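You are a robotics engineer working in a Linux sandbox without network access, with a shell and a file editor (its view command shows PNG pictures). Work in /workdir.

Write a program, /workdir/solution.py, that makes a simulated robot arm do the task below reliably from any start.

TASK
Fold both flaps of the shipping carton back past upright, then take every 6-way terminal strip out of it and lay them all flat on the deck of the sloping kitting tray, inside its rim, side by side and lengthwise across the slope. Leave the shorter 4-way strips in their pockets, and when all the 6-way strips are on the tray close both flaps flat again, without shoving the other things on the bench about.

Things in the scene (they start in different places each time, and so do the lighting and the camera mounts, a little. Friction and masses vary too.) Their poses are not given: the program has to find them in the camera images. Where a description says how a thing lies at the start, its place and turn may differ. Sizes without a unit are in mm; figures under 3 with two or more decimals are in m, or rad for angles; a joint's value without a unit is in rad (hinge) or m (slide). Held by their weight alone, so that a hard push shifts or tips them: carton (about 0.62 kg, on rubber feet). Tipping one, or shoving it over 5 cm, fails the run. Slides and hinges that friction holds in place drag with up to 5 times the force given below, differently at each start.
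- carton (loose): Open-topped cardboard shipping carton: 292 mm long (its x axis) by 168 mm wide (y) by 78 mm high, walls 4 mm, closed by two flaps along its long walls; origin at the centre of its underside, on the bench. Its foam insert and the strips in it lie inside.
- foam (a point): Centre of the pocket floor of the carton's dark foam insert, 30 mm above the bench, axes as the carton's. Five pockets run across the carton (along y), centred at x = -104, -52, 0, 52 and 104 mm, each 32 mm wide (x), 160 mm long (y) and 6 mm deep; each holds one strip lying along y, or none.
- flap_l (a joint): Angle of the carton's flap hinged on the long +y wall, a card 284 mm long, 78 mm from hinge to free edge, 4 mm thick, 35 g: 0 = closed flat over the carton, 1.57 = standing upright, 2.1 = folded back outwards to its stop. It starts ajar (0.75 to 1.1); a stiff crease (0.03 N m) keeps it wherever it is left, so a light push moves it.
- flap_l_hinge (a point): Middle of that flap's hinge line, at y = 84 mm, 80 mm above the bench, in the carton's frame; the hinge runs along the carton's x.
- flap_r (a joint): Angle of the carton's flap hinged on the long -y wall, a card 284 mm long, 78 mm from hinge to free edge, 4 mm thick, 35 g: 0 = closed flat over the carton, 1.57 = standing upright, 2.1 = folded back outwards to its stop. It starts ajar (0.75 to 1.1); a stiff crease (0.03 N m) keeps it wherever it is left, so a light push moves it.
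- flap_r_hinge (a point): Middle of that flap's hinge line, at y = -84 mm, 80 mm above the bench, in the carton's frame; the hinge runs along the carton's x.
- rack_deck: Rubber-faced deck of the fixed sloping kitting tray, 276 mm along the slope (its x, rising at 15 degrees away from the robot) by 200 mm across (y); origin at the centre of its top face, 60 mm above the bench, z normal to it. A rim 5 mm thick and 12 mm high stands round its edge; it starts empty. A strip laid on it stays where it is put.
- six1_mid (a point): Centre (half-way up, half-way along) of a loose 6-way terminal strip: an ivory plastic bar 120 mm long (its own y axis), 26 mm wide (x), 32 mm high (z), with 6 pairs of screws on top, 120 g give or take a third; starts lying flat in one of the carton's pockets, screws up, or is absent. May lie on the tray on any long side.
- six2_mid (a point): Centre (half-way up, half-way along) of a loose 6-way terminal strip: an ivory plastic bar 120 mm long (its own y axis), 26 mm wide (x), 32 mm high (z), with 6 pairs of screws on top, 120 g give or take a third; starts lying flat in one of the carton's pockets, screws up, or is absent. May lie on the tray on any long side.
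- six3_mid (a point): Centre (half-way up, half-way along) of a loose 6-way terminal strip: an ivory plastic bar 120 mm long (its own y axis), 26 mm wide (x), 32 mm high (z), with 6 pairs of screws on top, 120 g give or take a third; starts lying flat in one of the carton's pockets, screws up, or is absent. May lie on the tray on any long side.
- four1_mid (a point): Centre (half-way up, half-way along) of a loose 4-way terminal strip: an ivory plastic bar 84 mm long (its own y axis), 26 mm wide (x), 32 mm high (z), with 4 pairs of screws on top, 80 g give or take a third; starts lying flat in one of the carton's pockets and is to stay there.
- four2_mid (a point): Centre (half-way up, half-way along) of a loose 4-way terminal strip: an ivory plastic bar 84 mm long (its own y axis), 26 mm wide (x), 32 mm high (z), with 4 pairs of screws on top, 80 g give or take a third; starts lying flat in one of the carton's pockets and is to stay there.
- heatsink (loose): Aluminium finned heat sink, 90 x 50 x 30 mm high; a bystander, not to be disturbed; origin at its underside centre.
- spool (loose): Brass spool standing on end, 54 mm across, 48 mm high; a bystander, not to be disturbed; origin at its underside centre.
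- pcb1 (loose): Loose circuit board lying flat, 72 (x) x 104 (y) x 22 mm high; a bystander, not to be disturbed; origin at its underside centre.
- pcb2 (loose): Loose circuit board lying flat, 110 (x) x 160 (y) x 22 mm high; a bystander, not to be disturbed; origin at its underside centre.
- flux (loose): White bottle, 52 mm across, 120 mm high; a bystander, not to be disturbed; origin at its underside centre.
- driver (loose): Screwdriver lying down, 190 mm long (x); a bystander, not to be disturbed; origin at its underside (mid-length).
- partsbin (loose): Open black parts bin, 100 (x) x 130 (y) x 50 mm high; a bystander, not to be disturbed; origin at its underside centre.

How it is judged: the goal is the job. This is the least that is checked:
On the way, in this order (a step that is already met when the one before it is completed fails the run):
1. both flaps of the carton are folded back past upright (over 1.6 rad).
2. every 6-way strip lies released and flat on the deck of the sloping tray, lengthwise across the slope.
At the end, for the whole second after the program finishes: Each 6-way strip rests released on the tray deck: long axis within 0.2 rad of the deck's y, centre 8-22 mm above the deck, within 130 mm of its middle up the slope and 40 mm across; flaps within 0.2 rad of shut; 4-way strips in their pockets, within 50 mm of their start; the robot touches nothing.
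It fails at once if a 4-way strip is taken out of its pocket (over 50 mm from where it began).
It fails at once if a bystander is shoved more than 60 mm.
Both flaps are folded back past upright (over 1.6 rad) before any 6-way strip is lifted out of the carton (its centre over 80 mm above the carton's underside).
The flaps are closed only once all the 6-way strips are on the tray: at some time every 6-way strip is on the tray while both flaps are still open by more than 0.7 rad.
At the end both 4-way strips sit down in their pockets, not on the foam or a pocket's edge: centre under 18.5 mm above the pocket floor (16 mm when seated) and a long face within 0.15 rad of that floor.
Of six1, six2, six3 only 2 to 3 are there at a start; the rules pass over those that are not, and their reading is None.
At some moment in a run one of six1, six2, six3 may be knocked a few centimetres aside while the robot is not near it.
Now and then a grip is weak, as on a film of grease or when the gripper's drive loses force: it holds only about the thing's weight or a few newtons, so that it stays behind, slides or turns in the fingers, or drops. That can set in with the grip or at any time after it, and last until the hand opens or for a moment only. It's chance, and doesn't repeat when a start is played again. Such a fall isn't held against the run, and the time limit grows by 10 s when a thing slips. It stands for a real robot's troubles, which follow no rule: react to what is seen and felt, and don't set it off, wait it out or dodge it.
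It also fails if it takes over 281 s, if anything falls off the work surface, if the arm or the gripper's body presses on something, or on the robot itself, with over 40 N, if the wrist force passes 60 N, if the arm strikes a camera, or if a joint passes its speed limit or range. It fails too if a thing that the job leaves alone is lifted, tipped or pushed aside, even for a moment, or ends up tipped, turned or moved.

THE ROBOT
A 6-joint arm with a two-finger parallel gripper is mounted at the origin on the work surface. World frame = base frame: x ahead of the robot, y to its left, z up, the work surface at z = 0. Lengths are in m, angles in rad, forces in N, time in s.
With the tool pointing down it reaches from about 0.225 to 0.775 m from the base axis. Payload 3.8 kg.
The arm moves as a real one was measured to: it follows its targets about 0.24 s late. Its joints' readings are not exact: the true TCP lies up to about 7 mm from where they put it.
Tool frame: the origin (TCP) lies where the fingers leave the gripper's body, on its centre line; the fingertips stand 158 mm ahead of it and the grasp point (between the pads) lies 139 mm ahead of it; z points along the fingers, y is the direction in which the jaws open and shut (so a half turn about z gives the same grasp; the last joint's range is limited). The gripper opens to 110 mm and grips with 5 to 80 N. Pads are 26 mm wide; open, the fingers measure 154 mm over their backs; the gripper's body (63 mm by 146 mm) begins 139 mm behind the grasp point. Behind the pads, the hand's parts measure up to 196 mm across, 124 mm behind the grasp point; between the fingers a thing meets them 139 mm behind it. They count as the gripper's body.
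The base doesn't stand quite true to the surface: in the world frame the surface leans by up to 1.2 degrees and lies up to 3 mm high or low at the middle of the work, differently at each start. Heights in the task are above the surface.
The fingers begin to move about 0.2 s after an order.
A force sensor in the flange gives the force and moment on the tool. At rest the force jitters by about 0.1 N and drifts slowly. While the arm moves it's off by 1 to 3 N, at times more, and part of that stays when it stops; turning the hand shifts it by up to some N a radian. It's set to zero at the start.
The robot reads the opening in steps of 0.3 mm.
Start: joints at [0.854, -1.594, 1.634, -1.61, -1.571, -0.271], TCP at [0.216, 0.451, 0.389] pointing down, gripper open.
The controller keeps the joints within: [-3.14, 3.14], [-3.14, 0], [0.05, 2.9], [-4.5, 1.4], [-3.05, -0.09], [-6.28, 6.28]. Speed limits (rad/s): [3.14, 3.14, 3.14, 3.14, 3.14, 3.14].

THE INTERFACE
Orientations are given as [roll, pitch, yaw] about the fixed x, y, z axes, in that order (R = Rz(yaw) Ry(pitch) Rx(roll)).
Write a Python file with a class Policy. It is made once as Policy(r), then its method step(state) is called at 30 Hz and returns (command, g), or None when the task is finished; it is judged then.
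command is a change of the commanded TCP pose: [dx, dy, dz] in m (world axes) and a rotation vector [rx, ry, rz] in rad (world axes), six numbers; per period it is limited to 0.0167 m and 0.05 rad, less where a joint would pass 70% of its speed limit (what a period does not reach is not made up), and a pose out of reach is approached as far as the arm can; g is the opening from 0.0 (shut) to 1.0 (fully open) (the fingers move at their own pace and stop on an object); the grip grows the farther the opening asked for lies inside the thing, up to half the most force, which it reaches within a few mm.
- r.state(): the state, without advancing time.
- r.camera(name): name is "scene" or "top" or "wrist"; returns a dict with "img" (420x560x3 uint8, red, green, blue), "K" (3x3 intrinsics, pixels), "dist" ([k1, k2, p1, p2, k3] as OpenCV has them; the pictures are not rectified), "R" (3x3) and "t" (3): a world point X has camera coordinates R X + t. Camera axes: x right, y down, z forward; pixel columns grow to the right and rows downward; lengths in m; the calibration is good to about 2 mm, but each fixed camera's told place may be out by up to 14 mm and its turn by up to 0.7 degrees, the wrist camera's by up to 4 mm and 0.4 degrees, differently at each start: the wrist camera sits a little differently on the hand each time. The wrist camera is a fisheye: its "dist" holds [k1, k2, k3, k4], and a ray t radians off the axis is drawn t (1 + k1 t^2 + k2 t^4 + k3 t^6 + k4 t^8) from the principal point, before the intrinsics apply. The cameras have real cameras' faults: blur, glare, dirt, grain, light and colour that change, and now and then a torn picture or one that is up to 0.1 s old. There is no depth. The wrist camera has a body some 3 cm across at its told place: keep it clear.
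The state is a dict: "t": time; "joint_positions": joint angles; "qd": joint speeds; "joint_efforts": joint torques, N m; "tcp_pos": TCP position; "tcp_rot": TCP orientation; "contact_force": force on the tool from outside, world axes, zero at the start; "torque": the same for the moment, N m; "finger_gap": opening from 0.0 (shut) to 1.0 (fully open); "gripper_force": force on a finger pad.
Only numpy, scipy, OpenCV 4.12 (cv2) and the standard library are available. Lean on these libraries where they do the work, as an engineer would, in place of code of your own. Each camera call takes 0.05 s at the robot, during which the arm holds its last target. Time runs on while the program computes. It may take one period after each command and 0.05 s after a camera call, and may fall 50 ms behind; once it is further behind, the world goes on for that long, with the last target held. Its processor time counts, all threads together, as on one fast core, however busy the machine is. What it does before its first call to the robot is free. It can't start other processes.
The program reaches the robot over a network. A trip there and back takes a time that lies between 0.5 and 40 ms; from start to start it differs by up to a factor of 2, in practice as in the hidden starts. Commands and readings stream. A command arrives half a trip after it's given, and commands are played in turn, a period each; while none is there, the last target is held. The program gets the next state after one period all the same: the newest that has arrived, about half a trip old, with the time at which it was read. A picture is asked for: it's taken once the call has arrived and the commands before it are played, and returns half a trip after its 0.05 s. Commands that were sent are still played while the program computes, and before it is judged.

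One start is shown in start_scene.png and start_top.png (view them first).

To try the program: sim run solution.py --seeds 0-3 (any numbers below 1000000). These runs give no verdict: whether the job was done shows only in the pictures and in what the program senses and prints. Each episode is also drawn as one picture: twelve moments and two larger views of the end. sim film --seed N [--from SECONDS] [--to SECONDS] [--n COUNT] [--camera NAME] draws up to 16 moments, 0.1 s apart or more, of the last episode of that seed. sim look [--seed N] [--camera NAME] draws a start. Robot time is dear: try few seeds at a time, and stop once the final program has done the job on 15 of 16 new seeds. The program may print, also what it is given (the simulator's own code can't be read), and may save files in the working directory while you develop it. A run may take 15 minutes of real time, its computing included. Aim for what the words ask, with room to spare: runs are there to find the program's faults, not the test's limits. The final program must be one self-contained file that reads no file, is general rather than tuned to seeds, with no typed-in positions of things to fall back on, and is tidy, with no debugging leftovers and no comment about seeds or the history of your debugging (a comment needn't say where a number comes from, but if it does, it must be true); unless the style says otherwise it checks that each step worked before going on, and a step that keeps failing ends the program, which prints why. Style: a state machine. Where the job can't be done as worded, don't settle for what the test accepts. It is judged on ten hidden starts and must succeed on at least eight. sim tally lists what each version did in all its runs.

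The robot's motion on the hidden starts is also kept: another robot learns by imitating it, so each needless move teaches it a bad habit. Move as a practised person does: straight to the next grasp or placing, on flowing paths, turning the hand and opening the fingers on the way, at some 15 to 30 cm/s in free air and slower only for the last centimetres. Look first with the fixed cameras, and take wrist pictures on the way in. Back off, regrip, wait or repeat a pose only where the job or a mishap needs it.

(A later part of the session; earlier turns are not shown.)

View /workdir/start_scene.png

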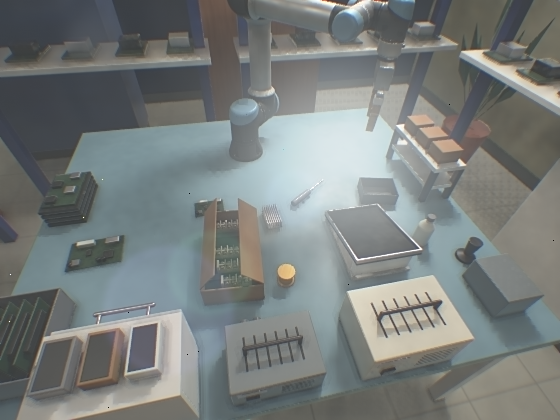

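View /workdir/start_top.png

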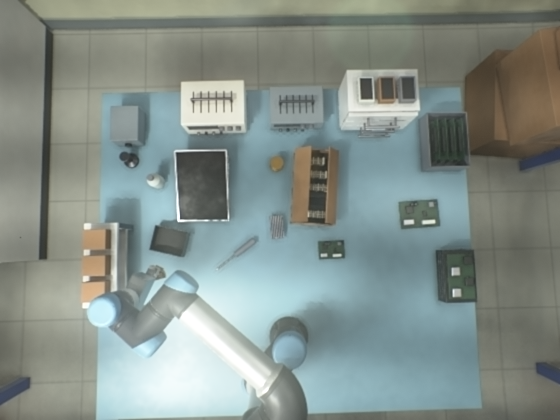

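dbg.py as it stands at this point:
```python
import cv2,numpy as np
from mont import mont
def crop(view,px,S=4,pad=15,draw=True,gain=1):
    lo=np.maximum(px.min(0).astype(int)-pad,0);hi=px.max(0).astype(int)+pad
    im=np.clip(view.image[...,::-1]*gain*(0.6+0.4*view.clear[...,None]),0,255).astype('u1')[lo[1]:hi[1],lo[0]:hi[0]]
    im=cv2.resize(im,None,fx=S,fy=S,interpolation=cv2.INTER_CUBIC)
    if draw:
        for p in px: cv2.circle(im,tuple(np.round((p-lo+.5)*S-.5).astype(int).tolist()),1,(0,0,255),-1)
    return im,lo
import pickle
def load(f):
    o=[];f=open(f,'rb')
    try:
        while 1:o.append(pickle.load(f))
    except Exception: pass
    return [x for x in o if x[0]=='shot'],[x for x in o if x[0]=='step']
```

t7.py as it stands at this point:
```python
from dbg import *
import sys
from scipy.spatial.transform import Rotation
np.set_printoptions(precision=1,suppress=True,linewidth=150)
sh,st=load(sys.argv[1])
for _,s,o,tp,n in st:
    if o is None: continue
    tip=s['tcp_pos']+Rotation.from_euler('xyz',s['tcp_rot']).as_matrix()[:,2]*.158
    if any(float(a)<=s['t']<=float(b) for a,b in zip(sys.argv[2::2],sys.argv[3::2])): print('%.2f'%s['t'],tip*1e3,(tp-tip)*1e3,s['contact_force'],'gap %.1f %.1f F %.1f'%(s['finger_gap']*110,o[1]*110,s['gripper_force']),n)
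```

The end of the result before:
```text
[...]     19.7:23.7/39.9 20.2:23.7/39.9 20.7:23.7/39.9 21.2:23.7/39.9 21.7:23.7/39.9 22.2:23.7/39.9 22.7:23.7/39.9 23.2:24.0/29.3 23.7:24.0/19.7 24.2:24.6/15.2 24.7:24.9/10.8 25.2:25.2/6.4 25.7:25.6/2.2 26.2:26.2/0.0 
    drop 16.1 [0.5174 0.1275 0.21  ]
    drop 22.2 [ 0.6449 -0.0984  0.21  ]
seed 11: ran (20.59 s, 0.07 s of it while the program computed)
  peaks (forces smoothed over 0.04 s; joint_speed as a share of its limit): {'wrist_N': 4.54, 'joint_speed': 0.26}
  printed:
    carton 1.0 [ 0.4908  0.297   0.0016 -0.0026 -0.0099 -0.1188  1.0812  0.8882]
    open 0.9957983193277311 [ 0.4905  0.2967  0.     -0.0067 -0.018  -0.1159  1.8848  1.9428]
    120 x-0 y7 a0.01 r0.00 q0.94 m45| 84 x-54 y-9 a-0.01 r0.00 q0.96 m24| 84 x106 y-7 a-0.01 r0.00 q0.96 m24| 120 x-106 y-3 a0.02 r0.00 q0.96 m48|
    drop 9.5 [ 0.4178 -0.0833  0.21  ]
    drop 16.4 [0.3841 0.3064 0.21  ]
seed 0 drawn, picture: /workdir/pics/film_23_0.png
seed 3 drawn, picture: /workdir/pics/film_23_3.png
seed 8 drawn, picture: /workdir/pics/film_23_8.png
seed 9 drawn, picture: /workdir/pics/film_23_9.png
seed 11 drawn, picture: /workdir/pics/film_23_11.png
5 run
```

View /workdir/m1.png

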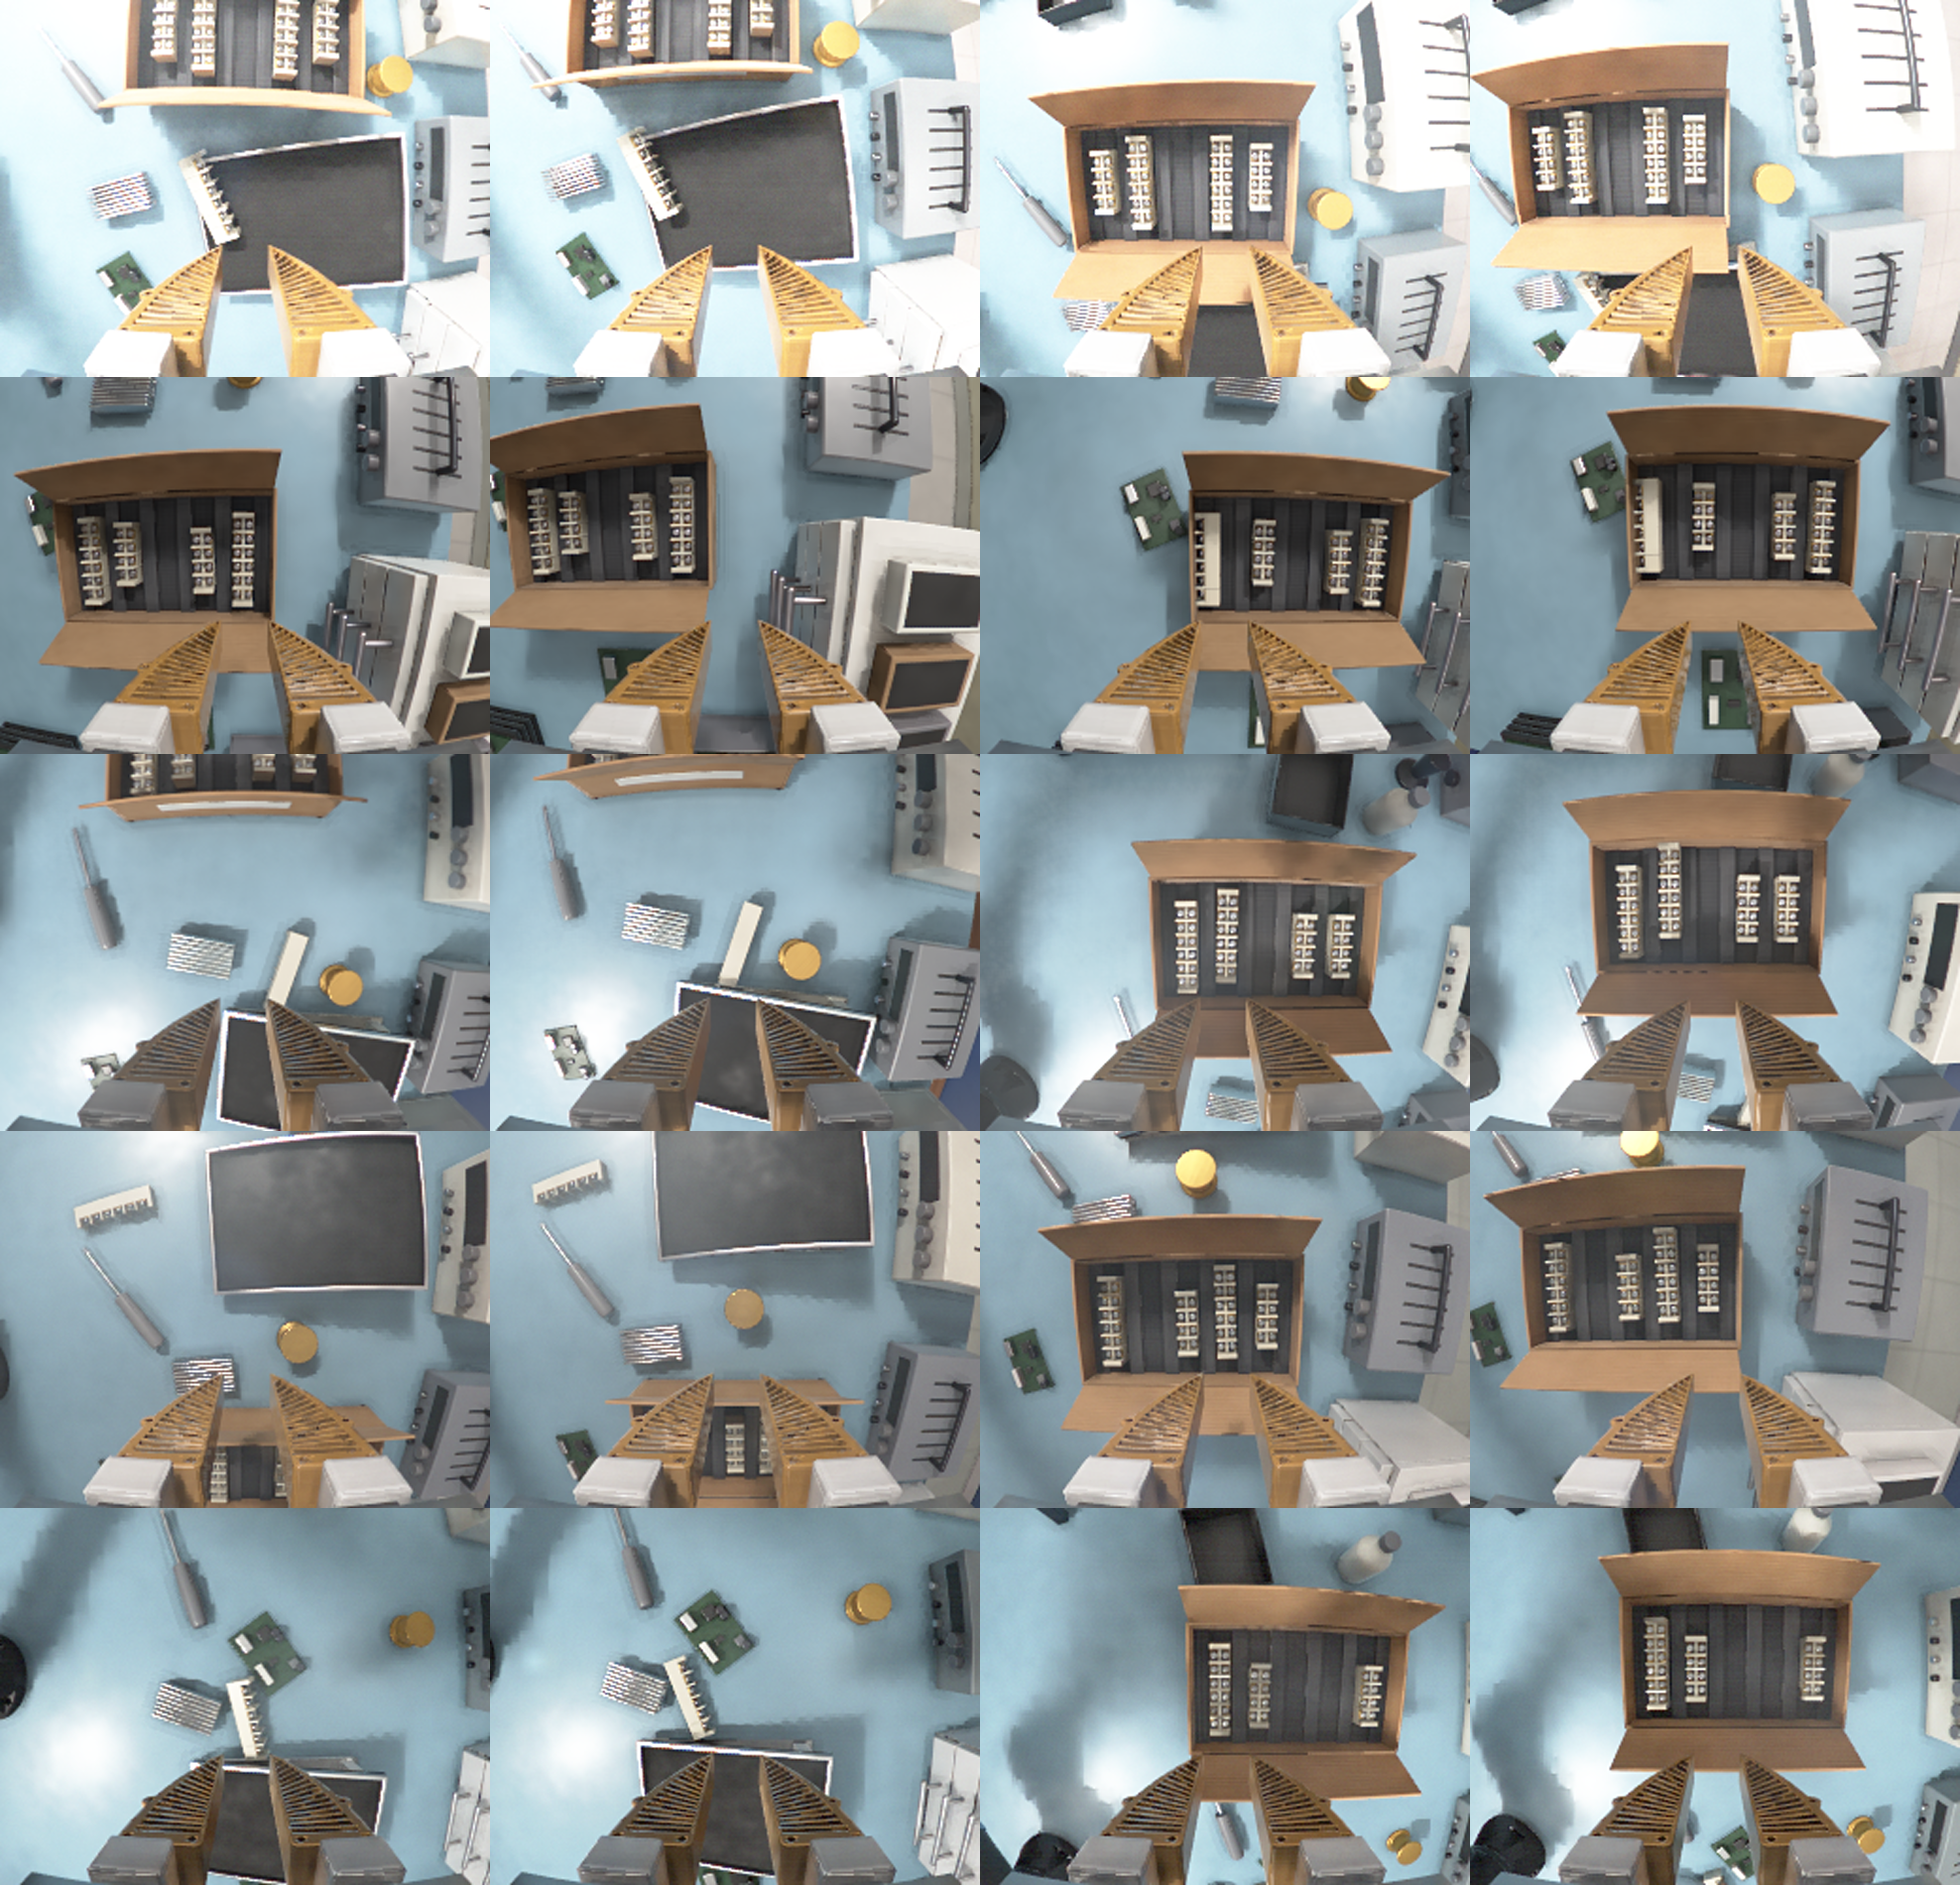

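```bash
cd /workdir; python3 - <<'E'
from dbg import *
for s in (0,3,8,9,11):
  sh,st=load(f'data/drop_s{s}.pkl')
  print(s,[(round(x[1]['t'],1),round(np.linalg.norm(x[1]['contact_force']))) for x in st if np.linalg.norm(x[1]['contact_force'])>7])
E
python3 t7.py data/drop_s3.pkl 7.3 8.6 14.3 15.4 20 21.6
```

```text
0 [(8.9, 7), (9.5, 8), (17.7, 7)]
3 [(8.7, 10), (8.7, 16), (8.8, 22), (8.8, 26), (8.8, 30), (8.9, 32), (8.9, 34), (8.9, 36), (9.0, 7), (9.0, 13), (9.1, 14), (9.1, 14), (9.1, 10)]
8 [(2.7, 8), (2.8, 7), (2.8, 8), (2.8, 7), (3.9, 7), (7.3, 7)]
9 [(5.5, 8), (5.5, 7)]
11 [(7.0, 8)]
7.33 [ 575.5 -297.1  163.7] [51.5 36.1  0.4] [-2.1 -1.4  0. ] gap 37.9 38.0 F 0.0 
7.36 [ 581.  -293.5  163.8] [53.3 37.5  0.4] [-2.1 -0.3 -0.5] gap 37.9 38.0 F 0.0 
7.39 [ 586.8 -289.6  163.9] [53.8 38.   0.3] [-2.2 -0.5 -1.1] gap 37.9 38.0 F 0.0 
7.42 [ 593.1 -285.4  164.1] [52.9 37.5 -0.3] [-1.4  1.  -0.5] gap 37.9 38.0 F 0.0 
7.46 [ 599.6 -281.   164.1] [50.8 36.2 -2. ] [-1.8  0.2 -0.1] gap 37.9 38.0 F 0.0 
7.49 [ 606.3 -276.5  164.2] [47.4 33.9 -4.9] [-0.1  0.   0.4] gap 37.9 38.0 F 0.0 
7.53 [ 613.  -272.   164.3] [43.1 30.9 -9. ] [ 0.6 -0.  -1.2] gap 37.9 38.0 F 0.0 
7.56 [ 619.5 -267.5  164.2] [ 38.1  27.4 -14.3] [ 0.3 -0.4 -0.3] gap 37.9 38.0 F 0.0 
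7.59 [ 625.6 -263.3  163.8] [ 32.4  23.4 -20.7] [-0.8  0.7  0.2] gap 37.9 38.0 F 0.0 
7.62 [ 631.3 -259.3  163.1] [ 26.9  19.4 -27.3] [0.3 1.2 0.1] gap 37.9 38.0 F 0.0 
7.66 [ 636.4 -255.8  161.7] [ 21.8  15.9 -32.4] [-1.3 -0.1  0.6] gap 37.9 38.0 F 0.0 
7.69 [ 640.8 -252.7  159.6] [ 17.5  12.7 -35.7] [-1.   0.3  0.5] gap 37.9 38.0 F 0.0 
7.72 [ 644.5 -250.1  156.7] [ 13.9  10.1 -37.7] [-0.4 -0.2  1.2] gap 37.9 38.0 F 0.0 
7.76 [ 647.6 -248.   153. ] [ 10.9   7.9 -38.9] [-1.1  0.6  0.9] gap 37.9 38.0 F 0.0 
7.79 [ 650.  -246.2  148.7] [  8.6   6.1 -39.5] [-1.4 -0.5  0.7] gap 37.9 38.0 F 0.0 
7.83 [ 651.9 -244.8  144. ] [  6.7   4.7 -39.7] [-1.1 -0.6  0.9] gap 37.9 38.0 F 0.0 
7.86 [ 653.5 -243.7  139.3] [  5.2   3.6 -39.9] [-1.5 -0.6  0.6] gap 37.9 38.0 F 0.0 
7.89 [ 654.7 -242.9  134.5] [  4.1   2.8 -40. ] [-1.1  0.1  1.8] gap 37.9 38.0 F 0.0 
7.92 [ 655.7 -242.3  129.5] [  3.2   2.2 -39.9] [-1.6  0.3  1.2] gap 37.9 38.0 F 0.0 
7.96 [ 656.4 -241.8  124.6] [  2.5   1.6 -39.9] [-1.3  0.4  0.8] gap 37.9 38.0 F 0.0 
7.99 [ 657.  -241.4  119.7] [  1.9   1.2 -39.9] [-1.8  0.4  0.4] gap 37.9 38.0 F 0.0 
8.03 [ 657.5 -241.2  114.7] [  1.5   1.  -39.5] [-1.7  0.6  1.3] gap 37.9 38.0 F 0.0 
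8.06 [ 657.9 -241.   109.8] [  1.2   0.8 -38.2] [-0.2  0.1  0.1] gap 37.9 38.0 F 0.0 
8.09 [ 658.2 -240.8  104.8] [  0.9   0.6 -35.7] [-0.4  0.7  0.6] gap 37.9 38.0 F 0.0 
8.12 [ 658.5 -240.8  100. ] [  0.7   0.5 -32.8] [-0.5 -0.4  0.9] gap 37.9 38.0 F 0.0 
8.16 [ 658.7 -240.7   95.2] [  0.5   0.4 -30. ] [-1.5  0.  -0.4] gap 37.9 38.0 F 0.0 
8.19 [ 658.8 -240.6   90.6] [  0.4   0.3 -27.3] [-1.3 -0.6 -0.5] gap 37.9 38.0 F 0.0 
8.22 [ 658.9 -240.5   86.2] [  0.4   0.2 -25. ] [-1.5  0.6 -0.4] gap 37.9 38.0 F 0.0 
8.26 [ 658.9 -240.5   82.3] [  0.3   0.2 -23. ] [-2.6  1.4  0. ] gap 37.9 38.0 F 0.0 
8.29 [ 659.  -240.4   78.8] [  0.3   0.1 -21.5] [-1.5  0.9  0.7] gap 37.9 38.0 F 0.0 
8.32 [ 659.1 -240.4   75.5] [  0.3   0.  -20.1] [-0.8  0.1  0.1] gap 37.9 38.0 F 0.0 
8.36 [ 659.1 -240.4   72.6] [  0.2   0.1 -19.2] [-0.5  0.3  0.1] gap 37.9 38.0 F 0.0 
8.39 [ 659.1 -240.4   69.9] [  0.2   0.  -18.4] [-1.6 -0.8  0.9] gap 37.9 38.0 F 0.0 
8.43 [ 659.2 -240.4   67.4] [  0.2   0.  -17.9] [-0.8 -0.7  0.2] gap 37.9 38.0 F 0.0 
8.46 [ 659.3 -240.4   65. ] [  0.2   0.  -17.4] [-1.   0.4  0.3] gap 37.9 38.0 F 0.0 
8.49 [ 659.3 -240.4   62.6] [  0.1   0.  -16.5] [-0.8  0.1 -0.3] gap 37.9 38.0 F 0.0 
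8.53 [ 659.3 -240.4   60.3] [  0.2  -0.  -14.9] [-0.3  0.2 -0.2] gap 37.9 38.0 F 0.0 
8.56 [ 659.4 -240.4   58.2] [  0.1   0.  -12.8] [-0.   0.5 -0.5] gap 37.9 38.0 F 0.0 
8.59 [ 659.4 -240.4   56.1] [  0.1   0.  -10.7] [-0.5  0.5  0.1] gap 37.9 38.0 F 0.0 
14.32 [ 659.4 -240.4   49.4] [-0. -0.  0.] [-1.2  0.5 -0.5] gap 26.2 14.0 F 0.0 
14.36 [ 659.4 -240.3   49.4] [-0. -0. -0.] [-1.2  0.5 -0.1] gap 26.2 14.0 F 0.0 
14.39 [ 659.4 -240.4   49.5] [-0. -0. -0.] [-1.4  0.4 -0.4] gap 26.2 14.0 F 0.0 
14.43 [ 659.4 -240.3   49.4] [-0. -0.  0.] [-0.8  0.8 -0.4] gap 26.2 14.0 F 0.0 
14.46 [ 659.4 -240.4   49.4] [-0.  0. -0.] [-1.   0.4 -0.4] gap 26.2 14.0 F 0.0 
14.49 [ 659.4 -240.4   49.4] [0. 0. 0.] [-0.8  0.7  0.4] gap 23.7 14.0 F 40.0 
14.53 [ 659.4 -240.4   49.4] [-0.  0. -0.] [-0.8  0.8 -0.6] gap 23.7 14.0 F 40.0 
14.56 [ 659.4 -240.4   49.4] [-0.  0.  0.] [-1.   0.6 -0.7] gap 23.7 14.0 F 40.0 
14.59 [ 659.4 -240.4   49.4] [-0.  0.  0.] [-1.1  0.9 -0.1] gap 23.7 14.0 F 40.0 
14.62 [ 659.4 -240.4   49.4] [-0.  0. -0.] [-1.1  0.5 -0.1] gap 23.7 14.0 F 40.0 
14.66 [ 659.4 -240.4   49.4] [-0.   0.   0.8] [-1.3  0.6 -0.1] gap 23.7 14.0 F 40.0 
14.69 [ 659.4 -240.4   49.4] [-0.   0.   2.2] [-1.2  0.5 -0.1] gap 23.7 14.0 F 40.0 
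14.72 [ 659.5 -240.4   49.5] [-0.1  0.   5. ] [-1.2  0.5 -0.3] gap 23.7 14.0 F 40.0 
14.76 [ 659.5 -240.4   49.5] [-0.2  0.   8.8] [-0.9  0.5 -1.3] gap 23.7 14.0 F 40.0 
14.79 [ 659.3 -240.3   49.6] [-0.1  0.  13.6] [-1.2  0.9 -1.9] gap 23.7 14.0 F 40.0 
14.82 [ 659.3 -240.3   49.9] [-0.1  0.  18.2] [-1.1  0.6 -1.8] gap 23.7 14.0 F 40.0 
14.86 [ 659.2 -240.3   50.7] [-0.2  0.  22.4] [-1.  -0.3 -2. ] gap 23.7 14.0 F 40.0 
14.89 [ 659.2 -240.3   52. ] [-0.2  0.  26.2] [-1.3  0.5 -2.1] gap 23.7 14.0 F 40.0 
14.93 [ 659.1 -240.2   53.8] [-0.2  0.  29.3] [-1.6  0.1 -2.5] gap 23.7 14.0 F 40.0 
14.96 [ 659.1 -240.2   56.4] [-0.3  0.1 32.1] [-0.9  1.3 -2.6] gap 23.7 14.0 F 40.0 
14.99 [ 659.1 -240.3   59.4] [-0.3  0.1 35.5] [-1.1  0.3 -2.7] gap 23.7 14.0 F 40.0 
15.03 [ 659.1 -240.2   62.8] [-0.5  0.1 39.6] [-1.7 -0.5 -3. ] gap 23.7 14.0 F 40.0 
15.06 [ 659.1 -240.3   66.6] [-0.6  0.3 44.5] [-1.5 -0.7 -2.2] gap 23.7 14.0 F 40.0 
15.09 [ 659.1 -240.2   70.7] [-0.7  0.2 49.7] [-1.2 -0.2 -2.1] gap 23.7 14.0 F 40.0 
15.12 [ 659.1 -240.3   75.3] [-0.8  0.3 54.4] [-0.2  0.4 -1.8] gap 23.7 14.0 F 40.0 
15.16 [ 659.  -240.3   80.4] [-0.9  0.3 58.6] [-0.2  0.7 -0.6] gap 24.0 14.0 F 16.5 
15.19 [ 659.  -240.2   86.1] [-1.   0.4 62.2] [-0.1  0.7 -1.7] gap 24.9 14.0 F 8.9 
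15.22 [ 659.  -240.3   92.5] [-1.2  0.5 65.2] [-2.3  0.2 -2.1] gap 24.9 14.0 F 7.7 
15.26 [ 659.  -240.3   99.4] [-1.3  0.6 67.6] [-2.2  0.4 -2.5] gap 24.6 14.0 F 7.3 
15.29 [ 659.  -240.3  106.9] [-1.7  1.6 69.3] [-2.5 -0.7 -1.3] gap 21.8 14.0 F 3.0 
15.32 [ 659.  -240.4  114.7] [-1.7  1.1 61.8] [-1.5  0.6 -1. ] gap 18.0 38.0 F 0.0 
15.36 [ 659.1 -240.4  122.9] [-1.7 -0.1 54.4] [-0.5  1.  -0.4] gap 15.8 38.0 F 0.0 
15.39 [ 659.1 -240.4  131.4] [-1.6 -2.5 47.5] [ 0.5  2.  -1.1] gap 14.8 38.0 F 0.0 
20.01 [ 449.9 -245.3   84. ] [ -1.9   0.2 -25.6] [-1.4  1.  -0.3] gap 37.9 38.0 F 0.0 
20.04 [ 449.5 -245.3   80.1] [ -1.4   0.2 -23.6] [-1.7  0.3 -0.6] gap 37.9 38.0 F 0.0 
20.07 [ 449.1 -245.2   76.4] [ -1.1   0.2 -21.9] [-1.1  1.1 -1. ] gap 37.9 38.0 F 0.0 
20.11 [ 448.9 -245.2   73.1] [ -0.8   0.1 -20.6] [-1.2 -0.5 -1.5] gap 37.9 38.0 F 0.0 
20.14 [ 448.7 -245.2   70.1] [ -0.6   0.1 -19.6] [-1.5 -0.  -1.2] gap 37.9 38.0 F 0.0 
20.18 [ 448.6 -245.2   67.3] [ -0.4   0.1 -18.8] [-1.   0.  -1.4] gap 37.9 38.0 F 0.0 
20.21 [ 448.5 -245.2   64.7] [ -0.3   0.1 -18.2] [-1.4  0.5 -0.3] gap 37.9 38.0 F 0.0 
20.24 [ 448.4 -245.2   62.2] [ -0.1   0.1 -17.7] [-1.2  0.3 -0.5] gap 37.9 38.0 F 0.0 
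20.27 [ 448.4 -245.2   59.9] [ -0.1   0.1 -16.8] [-1.2  0.7 -0.2] gap 37.9 38.0 F 0.0 
20.31 [ 448.3 -245.2   57.6] [ -0.1   0.1 -15.2] [-2.1  0.9 -0.5] gap 37.9 38.0 F 0.0 
20.34 [ 448.3 -245.2   55.4] [ -0.1   0.1 -13. ] [-1.4  0.6 -0.1] gap 37.9 38.0 F 0.0 
20.38 [ 448.3 -245.2   53.3] [ -0.    0.1 -10.9] [-1.4  0.5 -0.2] gap 37.9 38.0 F 0.0 
20.41 [ 448.3 -245.2   51.3] [-0.   0.1 -8.9] [-1.2  0.1 -0.4] gap 37.9 38.0 F 0.0 
20.44 [ 448.3 -245.2   49.6] [-0.   0.  -7.2] [-1.3  0.3 -0.4] gap 37.9 38.0 F 0.0 
20.48 [ 448.2 -245.1   48. ] [ 0.  -0.  -5.6] [-0.8  0.2 -0.2] gap 37.9 38.0 F 0.0 
20.51 [ 448.3 -245.2   46.8] [ 0.   0.  -4.5] [-1.5  0.3  0.8] gap 37.9 14.0 F 0.0 
20.54 [ 448.2 -245.2   45.9] [ 0.   0.  -3.5] [-0.2  0.4  0.1] gap 37.9 14.0 F 0.0 
20.57 [ 448.2 -245.1   45.1] [ 0.  -0.  -2.7] [-0.8 -0.  -0. ] gap 37.9 14.0 F 0.1 
20.61 [ 448.3 -245.1   44.5] [ 0.  -0.  -2.1] [-0.2  0.9  1.2] gap 37.9 14.0 F 0.2 
20.64 [ 448.3 -245.2   44. ] [-0.   0.  -1.6] [-0.6  0.6  1. ] gap 37.9 14.0 F 0.4 
20.68 [ 448.3 -245.2   43.7] [-0.1  0.  -1.3] [-0.6  0.4  1.6] gap 37.9 14.0 F 0.5 
20.71 [ 448.4 -245.2   43.4] [-0.1  0.  -1. ] [-0.3 -0.   1.6] gap 37.9 14.0 F 0.6 
20.74 [ 448.4 -245.2   43.2] [-0.1  0.1 -0.8] [-1.7  0.1 -0. ] gap 33.1 14.0 F 0.0 
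20.77 [ 448.3 -245.2   43. ] [-0.1  0.   0.2] [0.8 1.4 2.7] gap 24.6 14.0 F 15.6 
20.81 [ 448.3 -245.2   42.9] [-0.1  0.1  1.7] [-2.1  1.7  4.5] gap 23.0 14.0 F 40.0 
20.84 [ 448.3 -245.2   42.9] [-0.1  0.1  4.4] [-2.7  1.8  5.5] gap 23.0 14.0 F 40.0 
20.88 [ 448.3 -245.2   42.9] [-0.2  0.1  8.2] [-2.5  1.8  5.1] gap 23.0 14.0 F 40.0 
20.91 [ 448.2 -245.1   42.9] [-0.2  0.  12.9] [-1.3  0.6  0.8] gap 23.0 14.0 F 40.0 
20.94 [ 448.2 -245.1   43.2] [-0.2  0.1 17.6] [-0.8  0.7 -1.7] gap 23.0 14.0 F 40.0 
20.98 [ 448.1 -245.    43.9] [-0.2 -0.  21.9] [-0.7  0.8 -2.4] gap 23.0 14.0 F 40.0 
21.01 [ 448.  -245.    45.1] [-0.2 -0.  25.6] [-0.9  0.7 -2.7] gap 23.0 14.0 F 40.0 
21.04 [ 448.  -244.9   46.9] [-0.2 -0.  28.7] [-1.5  1.  -3.3] gap 23.0 14.0 F 40.0 
21.07 [ 448.  -245.    49.4] [-0.3  0.  31.2] [-1.4  0.7 -2.6] gap 23.0 14.0 F 40.0 
21.11 [ 448.  -244.9   52.3] [-0.4  0.  33.7] [-1.5  0.6 -2.5] gap 23.0 14.0 F 40.0 
21.14 [ 448.  -245.    55.6] [-0.5  0.1 36.8] [-0.   1.  -2.1] gap 23.0 14.0 F 40.0 
21.18 [ 448.  -245.    59.3] [-0.5  0.2 40.6] [ 0.2  0.6 -2.5] gap 23.0 14.0 F 40.0 
21.21 [ 448.  -245.1   63.4] [-0.7  0.3 45.2] [ 0.5  0.4 -2.7] gap 23.0 14.0 F 40.0 
21.24 [ 448.  -245.1   67.7] [-0.8  0.3 50.2] [-1.5  1.7 -2.2] gap 23.0 14.0 F 40.0 
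21.27 [ 447.9 -245.1   72.3] [-0.9  0.4 54.7] [-0.5  0.8 -3. ] gap 23.0 14.0 F 40.0 
21.31 [ 447.9 -245.1   77.6] [-1.   0.4 58.7] [-0.9  0.6 -3.8] gap 23.0 34.0 F 40.0 
21.34 [ 447.8 -245.1   83.4] [-1.1  0.5 62.2] [-1.6  1.  -4.3] gap 23.0 34.0 F 40.0 
21.38 [ 447.8 -245.1   89.8] [-1.2  0.6 65. ] [-2.1  0.4 -2.5] gap 23.0 34.0 F 40.0 
21.41 [ 447.9 -245.2   96.8] [-1.3  0.8 67.2] [-1.2  1.6 -1.6] gap 23.0 34.0 F 40.0 
21.44 [ 447.9 -245.3  104.2] [-1.2  1.8 68.9] [-2.   2.2 -2.2] gap 23.0 34.0 F 40.0 
21.48 [ 447.9 -245.4  112. ] [-0.6  4.1 69. ] [ 0.1  2.4 -1. ] gap 23.0 34.0 F 40.0 
21.51 [ 447.9 -245.4  120.1] [ 0.3  7.4 67.3] [-0.9  1.9 -1. ] gap 23.0 34.0 F 40.0 
21.54 [ 447.9 -245.4  128.5] [ 0.2  6.7 59.2] [-3.6  0.7 -1.2] gap 27.5 38.0 F 0.0 
21.57 [ 448.  -245.3  137. ] [ 0.2  5.2 51.2] [-2.   0.9  0.1] gap 30.6 38.0 F 0.0
```

```bash
cd /workdir; python3 t7.py data/drop_s3.pkl 8.6 9.4; python3 - <<'E'
from dbg import *
for s in (0,3,8,9,11):
  sh,st=load(f'data/drop_s{s}.pkl')
  print(s,[(round(x[1]['t'],1),round(x[1]['gripper_force'],1),round(x[1]['contact_force'][2],1)) for x in st if x[1]['gripper_force']>0.05 and x[1]['finger_gap']>0.33 and x[1]['t']>5.5 and x[3][2]<0.08])
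E
```

```text
8.62 [ 659.4 -240.4   54.2] [ 0.1  0.  -8.7] [-0.7  0.6 -0.1] gap 37.9 38.0 F 0.0 
8.66 [ 659.4 -240.3   52.4] [ 0.1 -0.  -7. ] [-2.1  1.1  1.5] gap 37.9 38.0 F 0.9 
8.69 [ 659.4 -240.5   51.1] [ 0.   0.1 -5.7] [-5.6  1.3  7.9] gap 37.9 38.0 F 3.8 
8.72 [ 659.4 -240.6   50.2] [ 0.1  0.2 -4.8] [-8.7  2.  13.6] gap 37.9 14.0 F 6.4 
8.76 [ 659.4 -240.7   49.7] [ 0.1  0.3 -4.2] [-12.    3.2  18.6] gap 37.9 14.0 F 8.6 
8.79 [ 659.5 -240.7   49.3] [-0.   0.4 -3.9] [-13.8   3.9  22.2] gap 37.9 14.0 F 10.1 
8.82 [ 659.6 -240.8   49.1] [-0.1  0.4 -3.7] [-16.1   4.3  24.8] gap 37.9 14.0 F 11.4 
8.86 [ 659.7 -240.9   49. ] [-0.2  0.5 -3.5] [-16.6   4.6  27.3] gap 37.9 14.0 F 12.4 
8.89 [ 659.7 -240.9   48.9] [-0.3  0.5 -3.5] [-17.5   5.5  29. ] gap 37.9 14.0 F 13.2 
8.93 [ 659.8 -240.9   48.8] [-0.3  0.5 -3.3] [-18.3   5.4  30.4] gap 37.9 14.0 F 13.7 
8.96 [ 659.9 -240.9   48.4] [-0.4  0.5 -2.9] [0.2 0.2 1.1] gap 33.1 14.0 F 0.1 
8.99 [ 659.7 -240.6   47.2] [-0.2  0.2 -1.2] [4.1 2.9 5.1] gap 24.6 14.0 F 17.1 
9.03 [ 659.9 -240.7   47. ] [-0.4  0.3  0.4] [-4.   1.8 12.5] gap 23.7 14.0 F 40.0 
9.06 [ 659.9 -240.7   47. ] [-0.5  0.3  1.9] [-5.   2.1 13.3] gap 23.7 14.0 F 40.0 
9.09 [ 659.9 -240.7   47. ] [-0.4  0.3  2.5] [-4.9  1.9 12.9] gap 23.7 14.0 F 40.0 
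9.12 [ 659.9 -240.6   47. ] [-0.5  0.3  2.4] [-3.3  1.2  9.6] gap 23.7 19.7 F 40.0 
9.16 [ 659.8 -240.6   47.2] [-0.4  0.3  2.3] [-1.1  0.4  4.4] gap 23.7 19.7 F 40.0 
9.19 [ 659.8 -240.6   47.2] [-0.3  0.2  2.2] [-0.4 -0.2  0.4] gap 23.7 19.7 F 40.0 
9.22 [ 659.6 -240.5   47.3] [-0.2  0.1  2.1] [-0.7  0.7 -1.5] gap 23.7 19.7 F 40.0 
9.26 [ 659.5 -240.4   47.5] [-0.   0.   1.9] [-1.2  0.6 -1. ] gap 23.7 19.7 F 40.0 
9.29 [ 659.4 -240.3   47.8] [-0.  -0.   1.6] [-1.2  0.2 -0.9] gap 23.7 19.7 F 40.0 
9.32 [ 659.4 -240.4   48.1] [-0.  -0.   1.3] [-1.3  0.2 -1. ] gap 23.7 19.7 F 40.0 
9.36 [ 659.4 -240.3   48.3] [ 0.  -0.   1.1] [-1.1  0.3 -0.9] gap 23.7 19.7 F 40.0 
9.39 [ 659.4 -240.3   48.6] [-0.  -0.   0.9] [-1.2  0.3 -1.5] gap 23.7 19.7 F 40.0 
0 []
3 [(8.7, 0.9, np.float64(1.5)), (8.7, 3.8, np.float64(7.9)), (8.7, 6.4, np.float64(13.6)), (8.8, 8.6, np.float64(18.6)), (8.8, 10.1, np.float64(22.2)), (8.8, 11.4, np.float64(24.8)), (8.9, 12.4, np.float64(27.3)), (8.9, 13.2, np.float64(29.0)), (8.9, 13.7, np.float64(30.4)), (20.6, 0.1, np.float64(-0.0)), (20.6, 0.2, np.float64(1.2)), (20.6, 0.4, np.float64(1.0)), (20.7, 0.5, np.float64(1.6)), (20.7, 0.6, np.float64(1.6))]
8 []
9 []
11 [(15.5, 0.2, np.float64(0.6)), (15.5, 0.3, np.float64(0.7)), (15.5, 0.4, np.float64(1.2)), (15.6, 0.5, np.float64(1.6))]
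```

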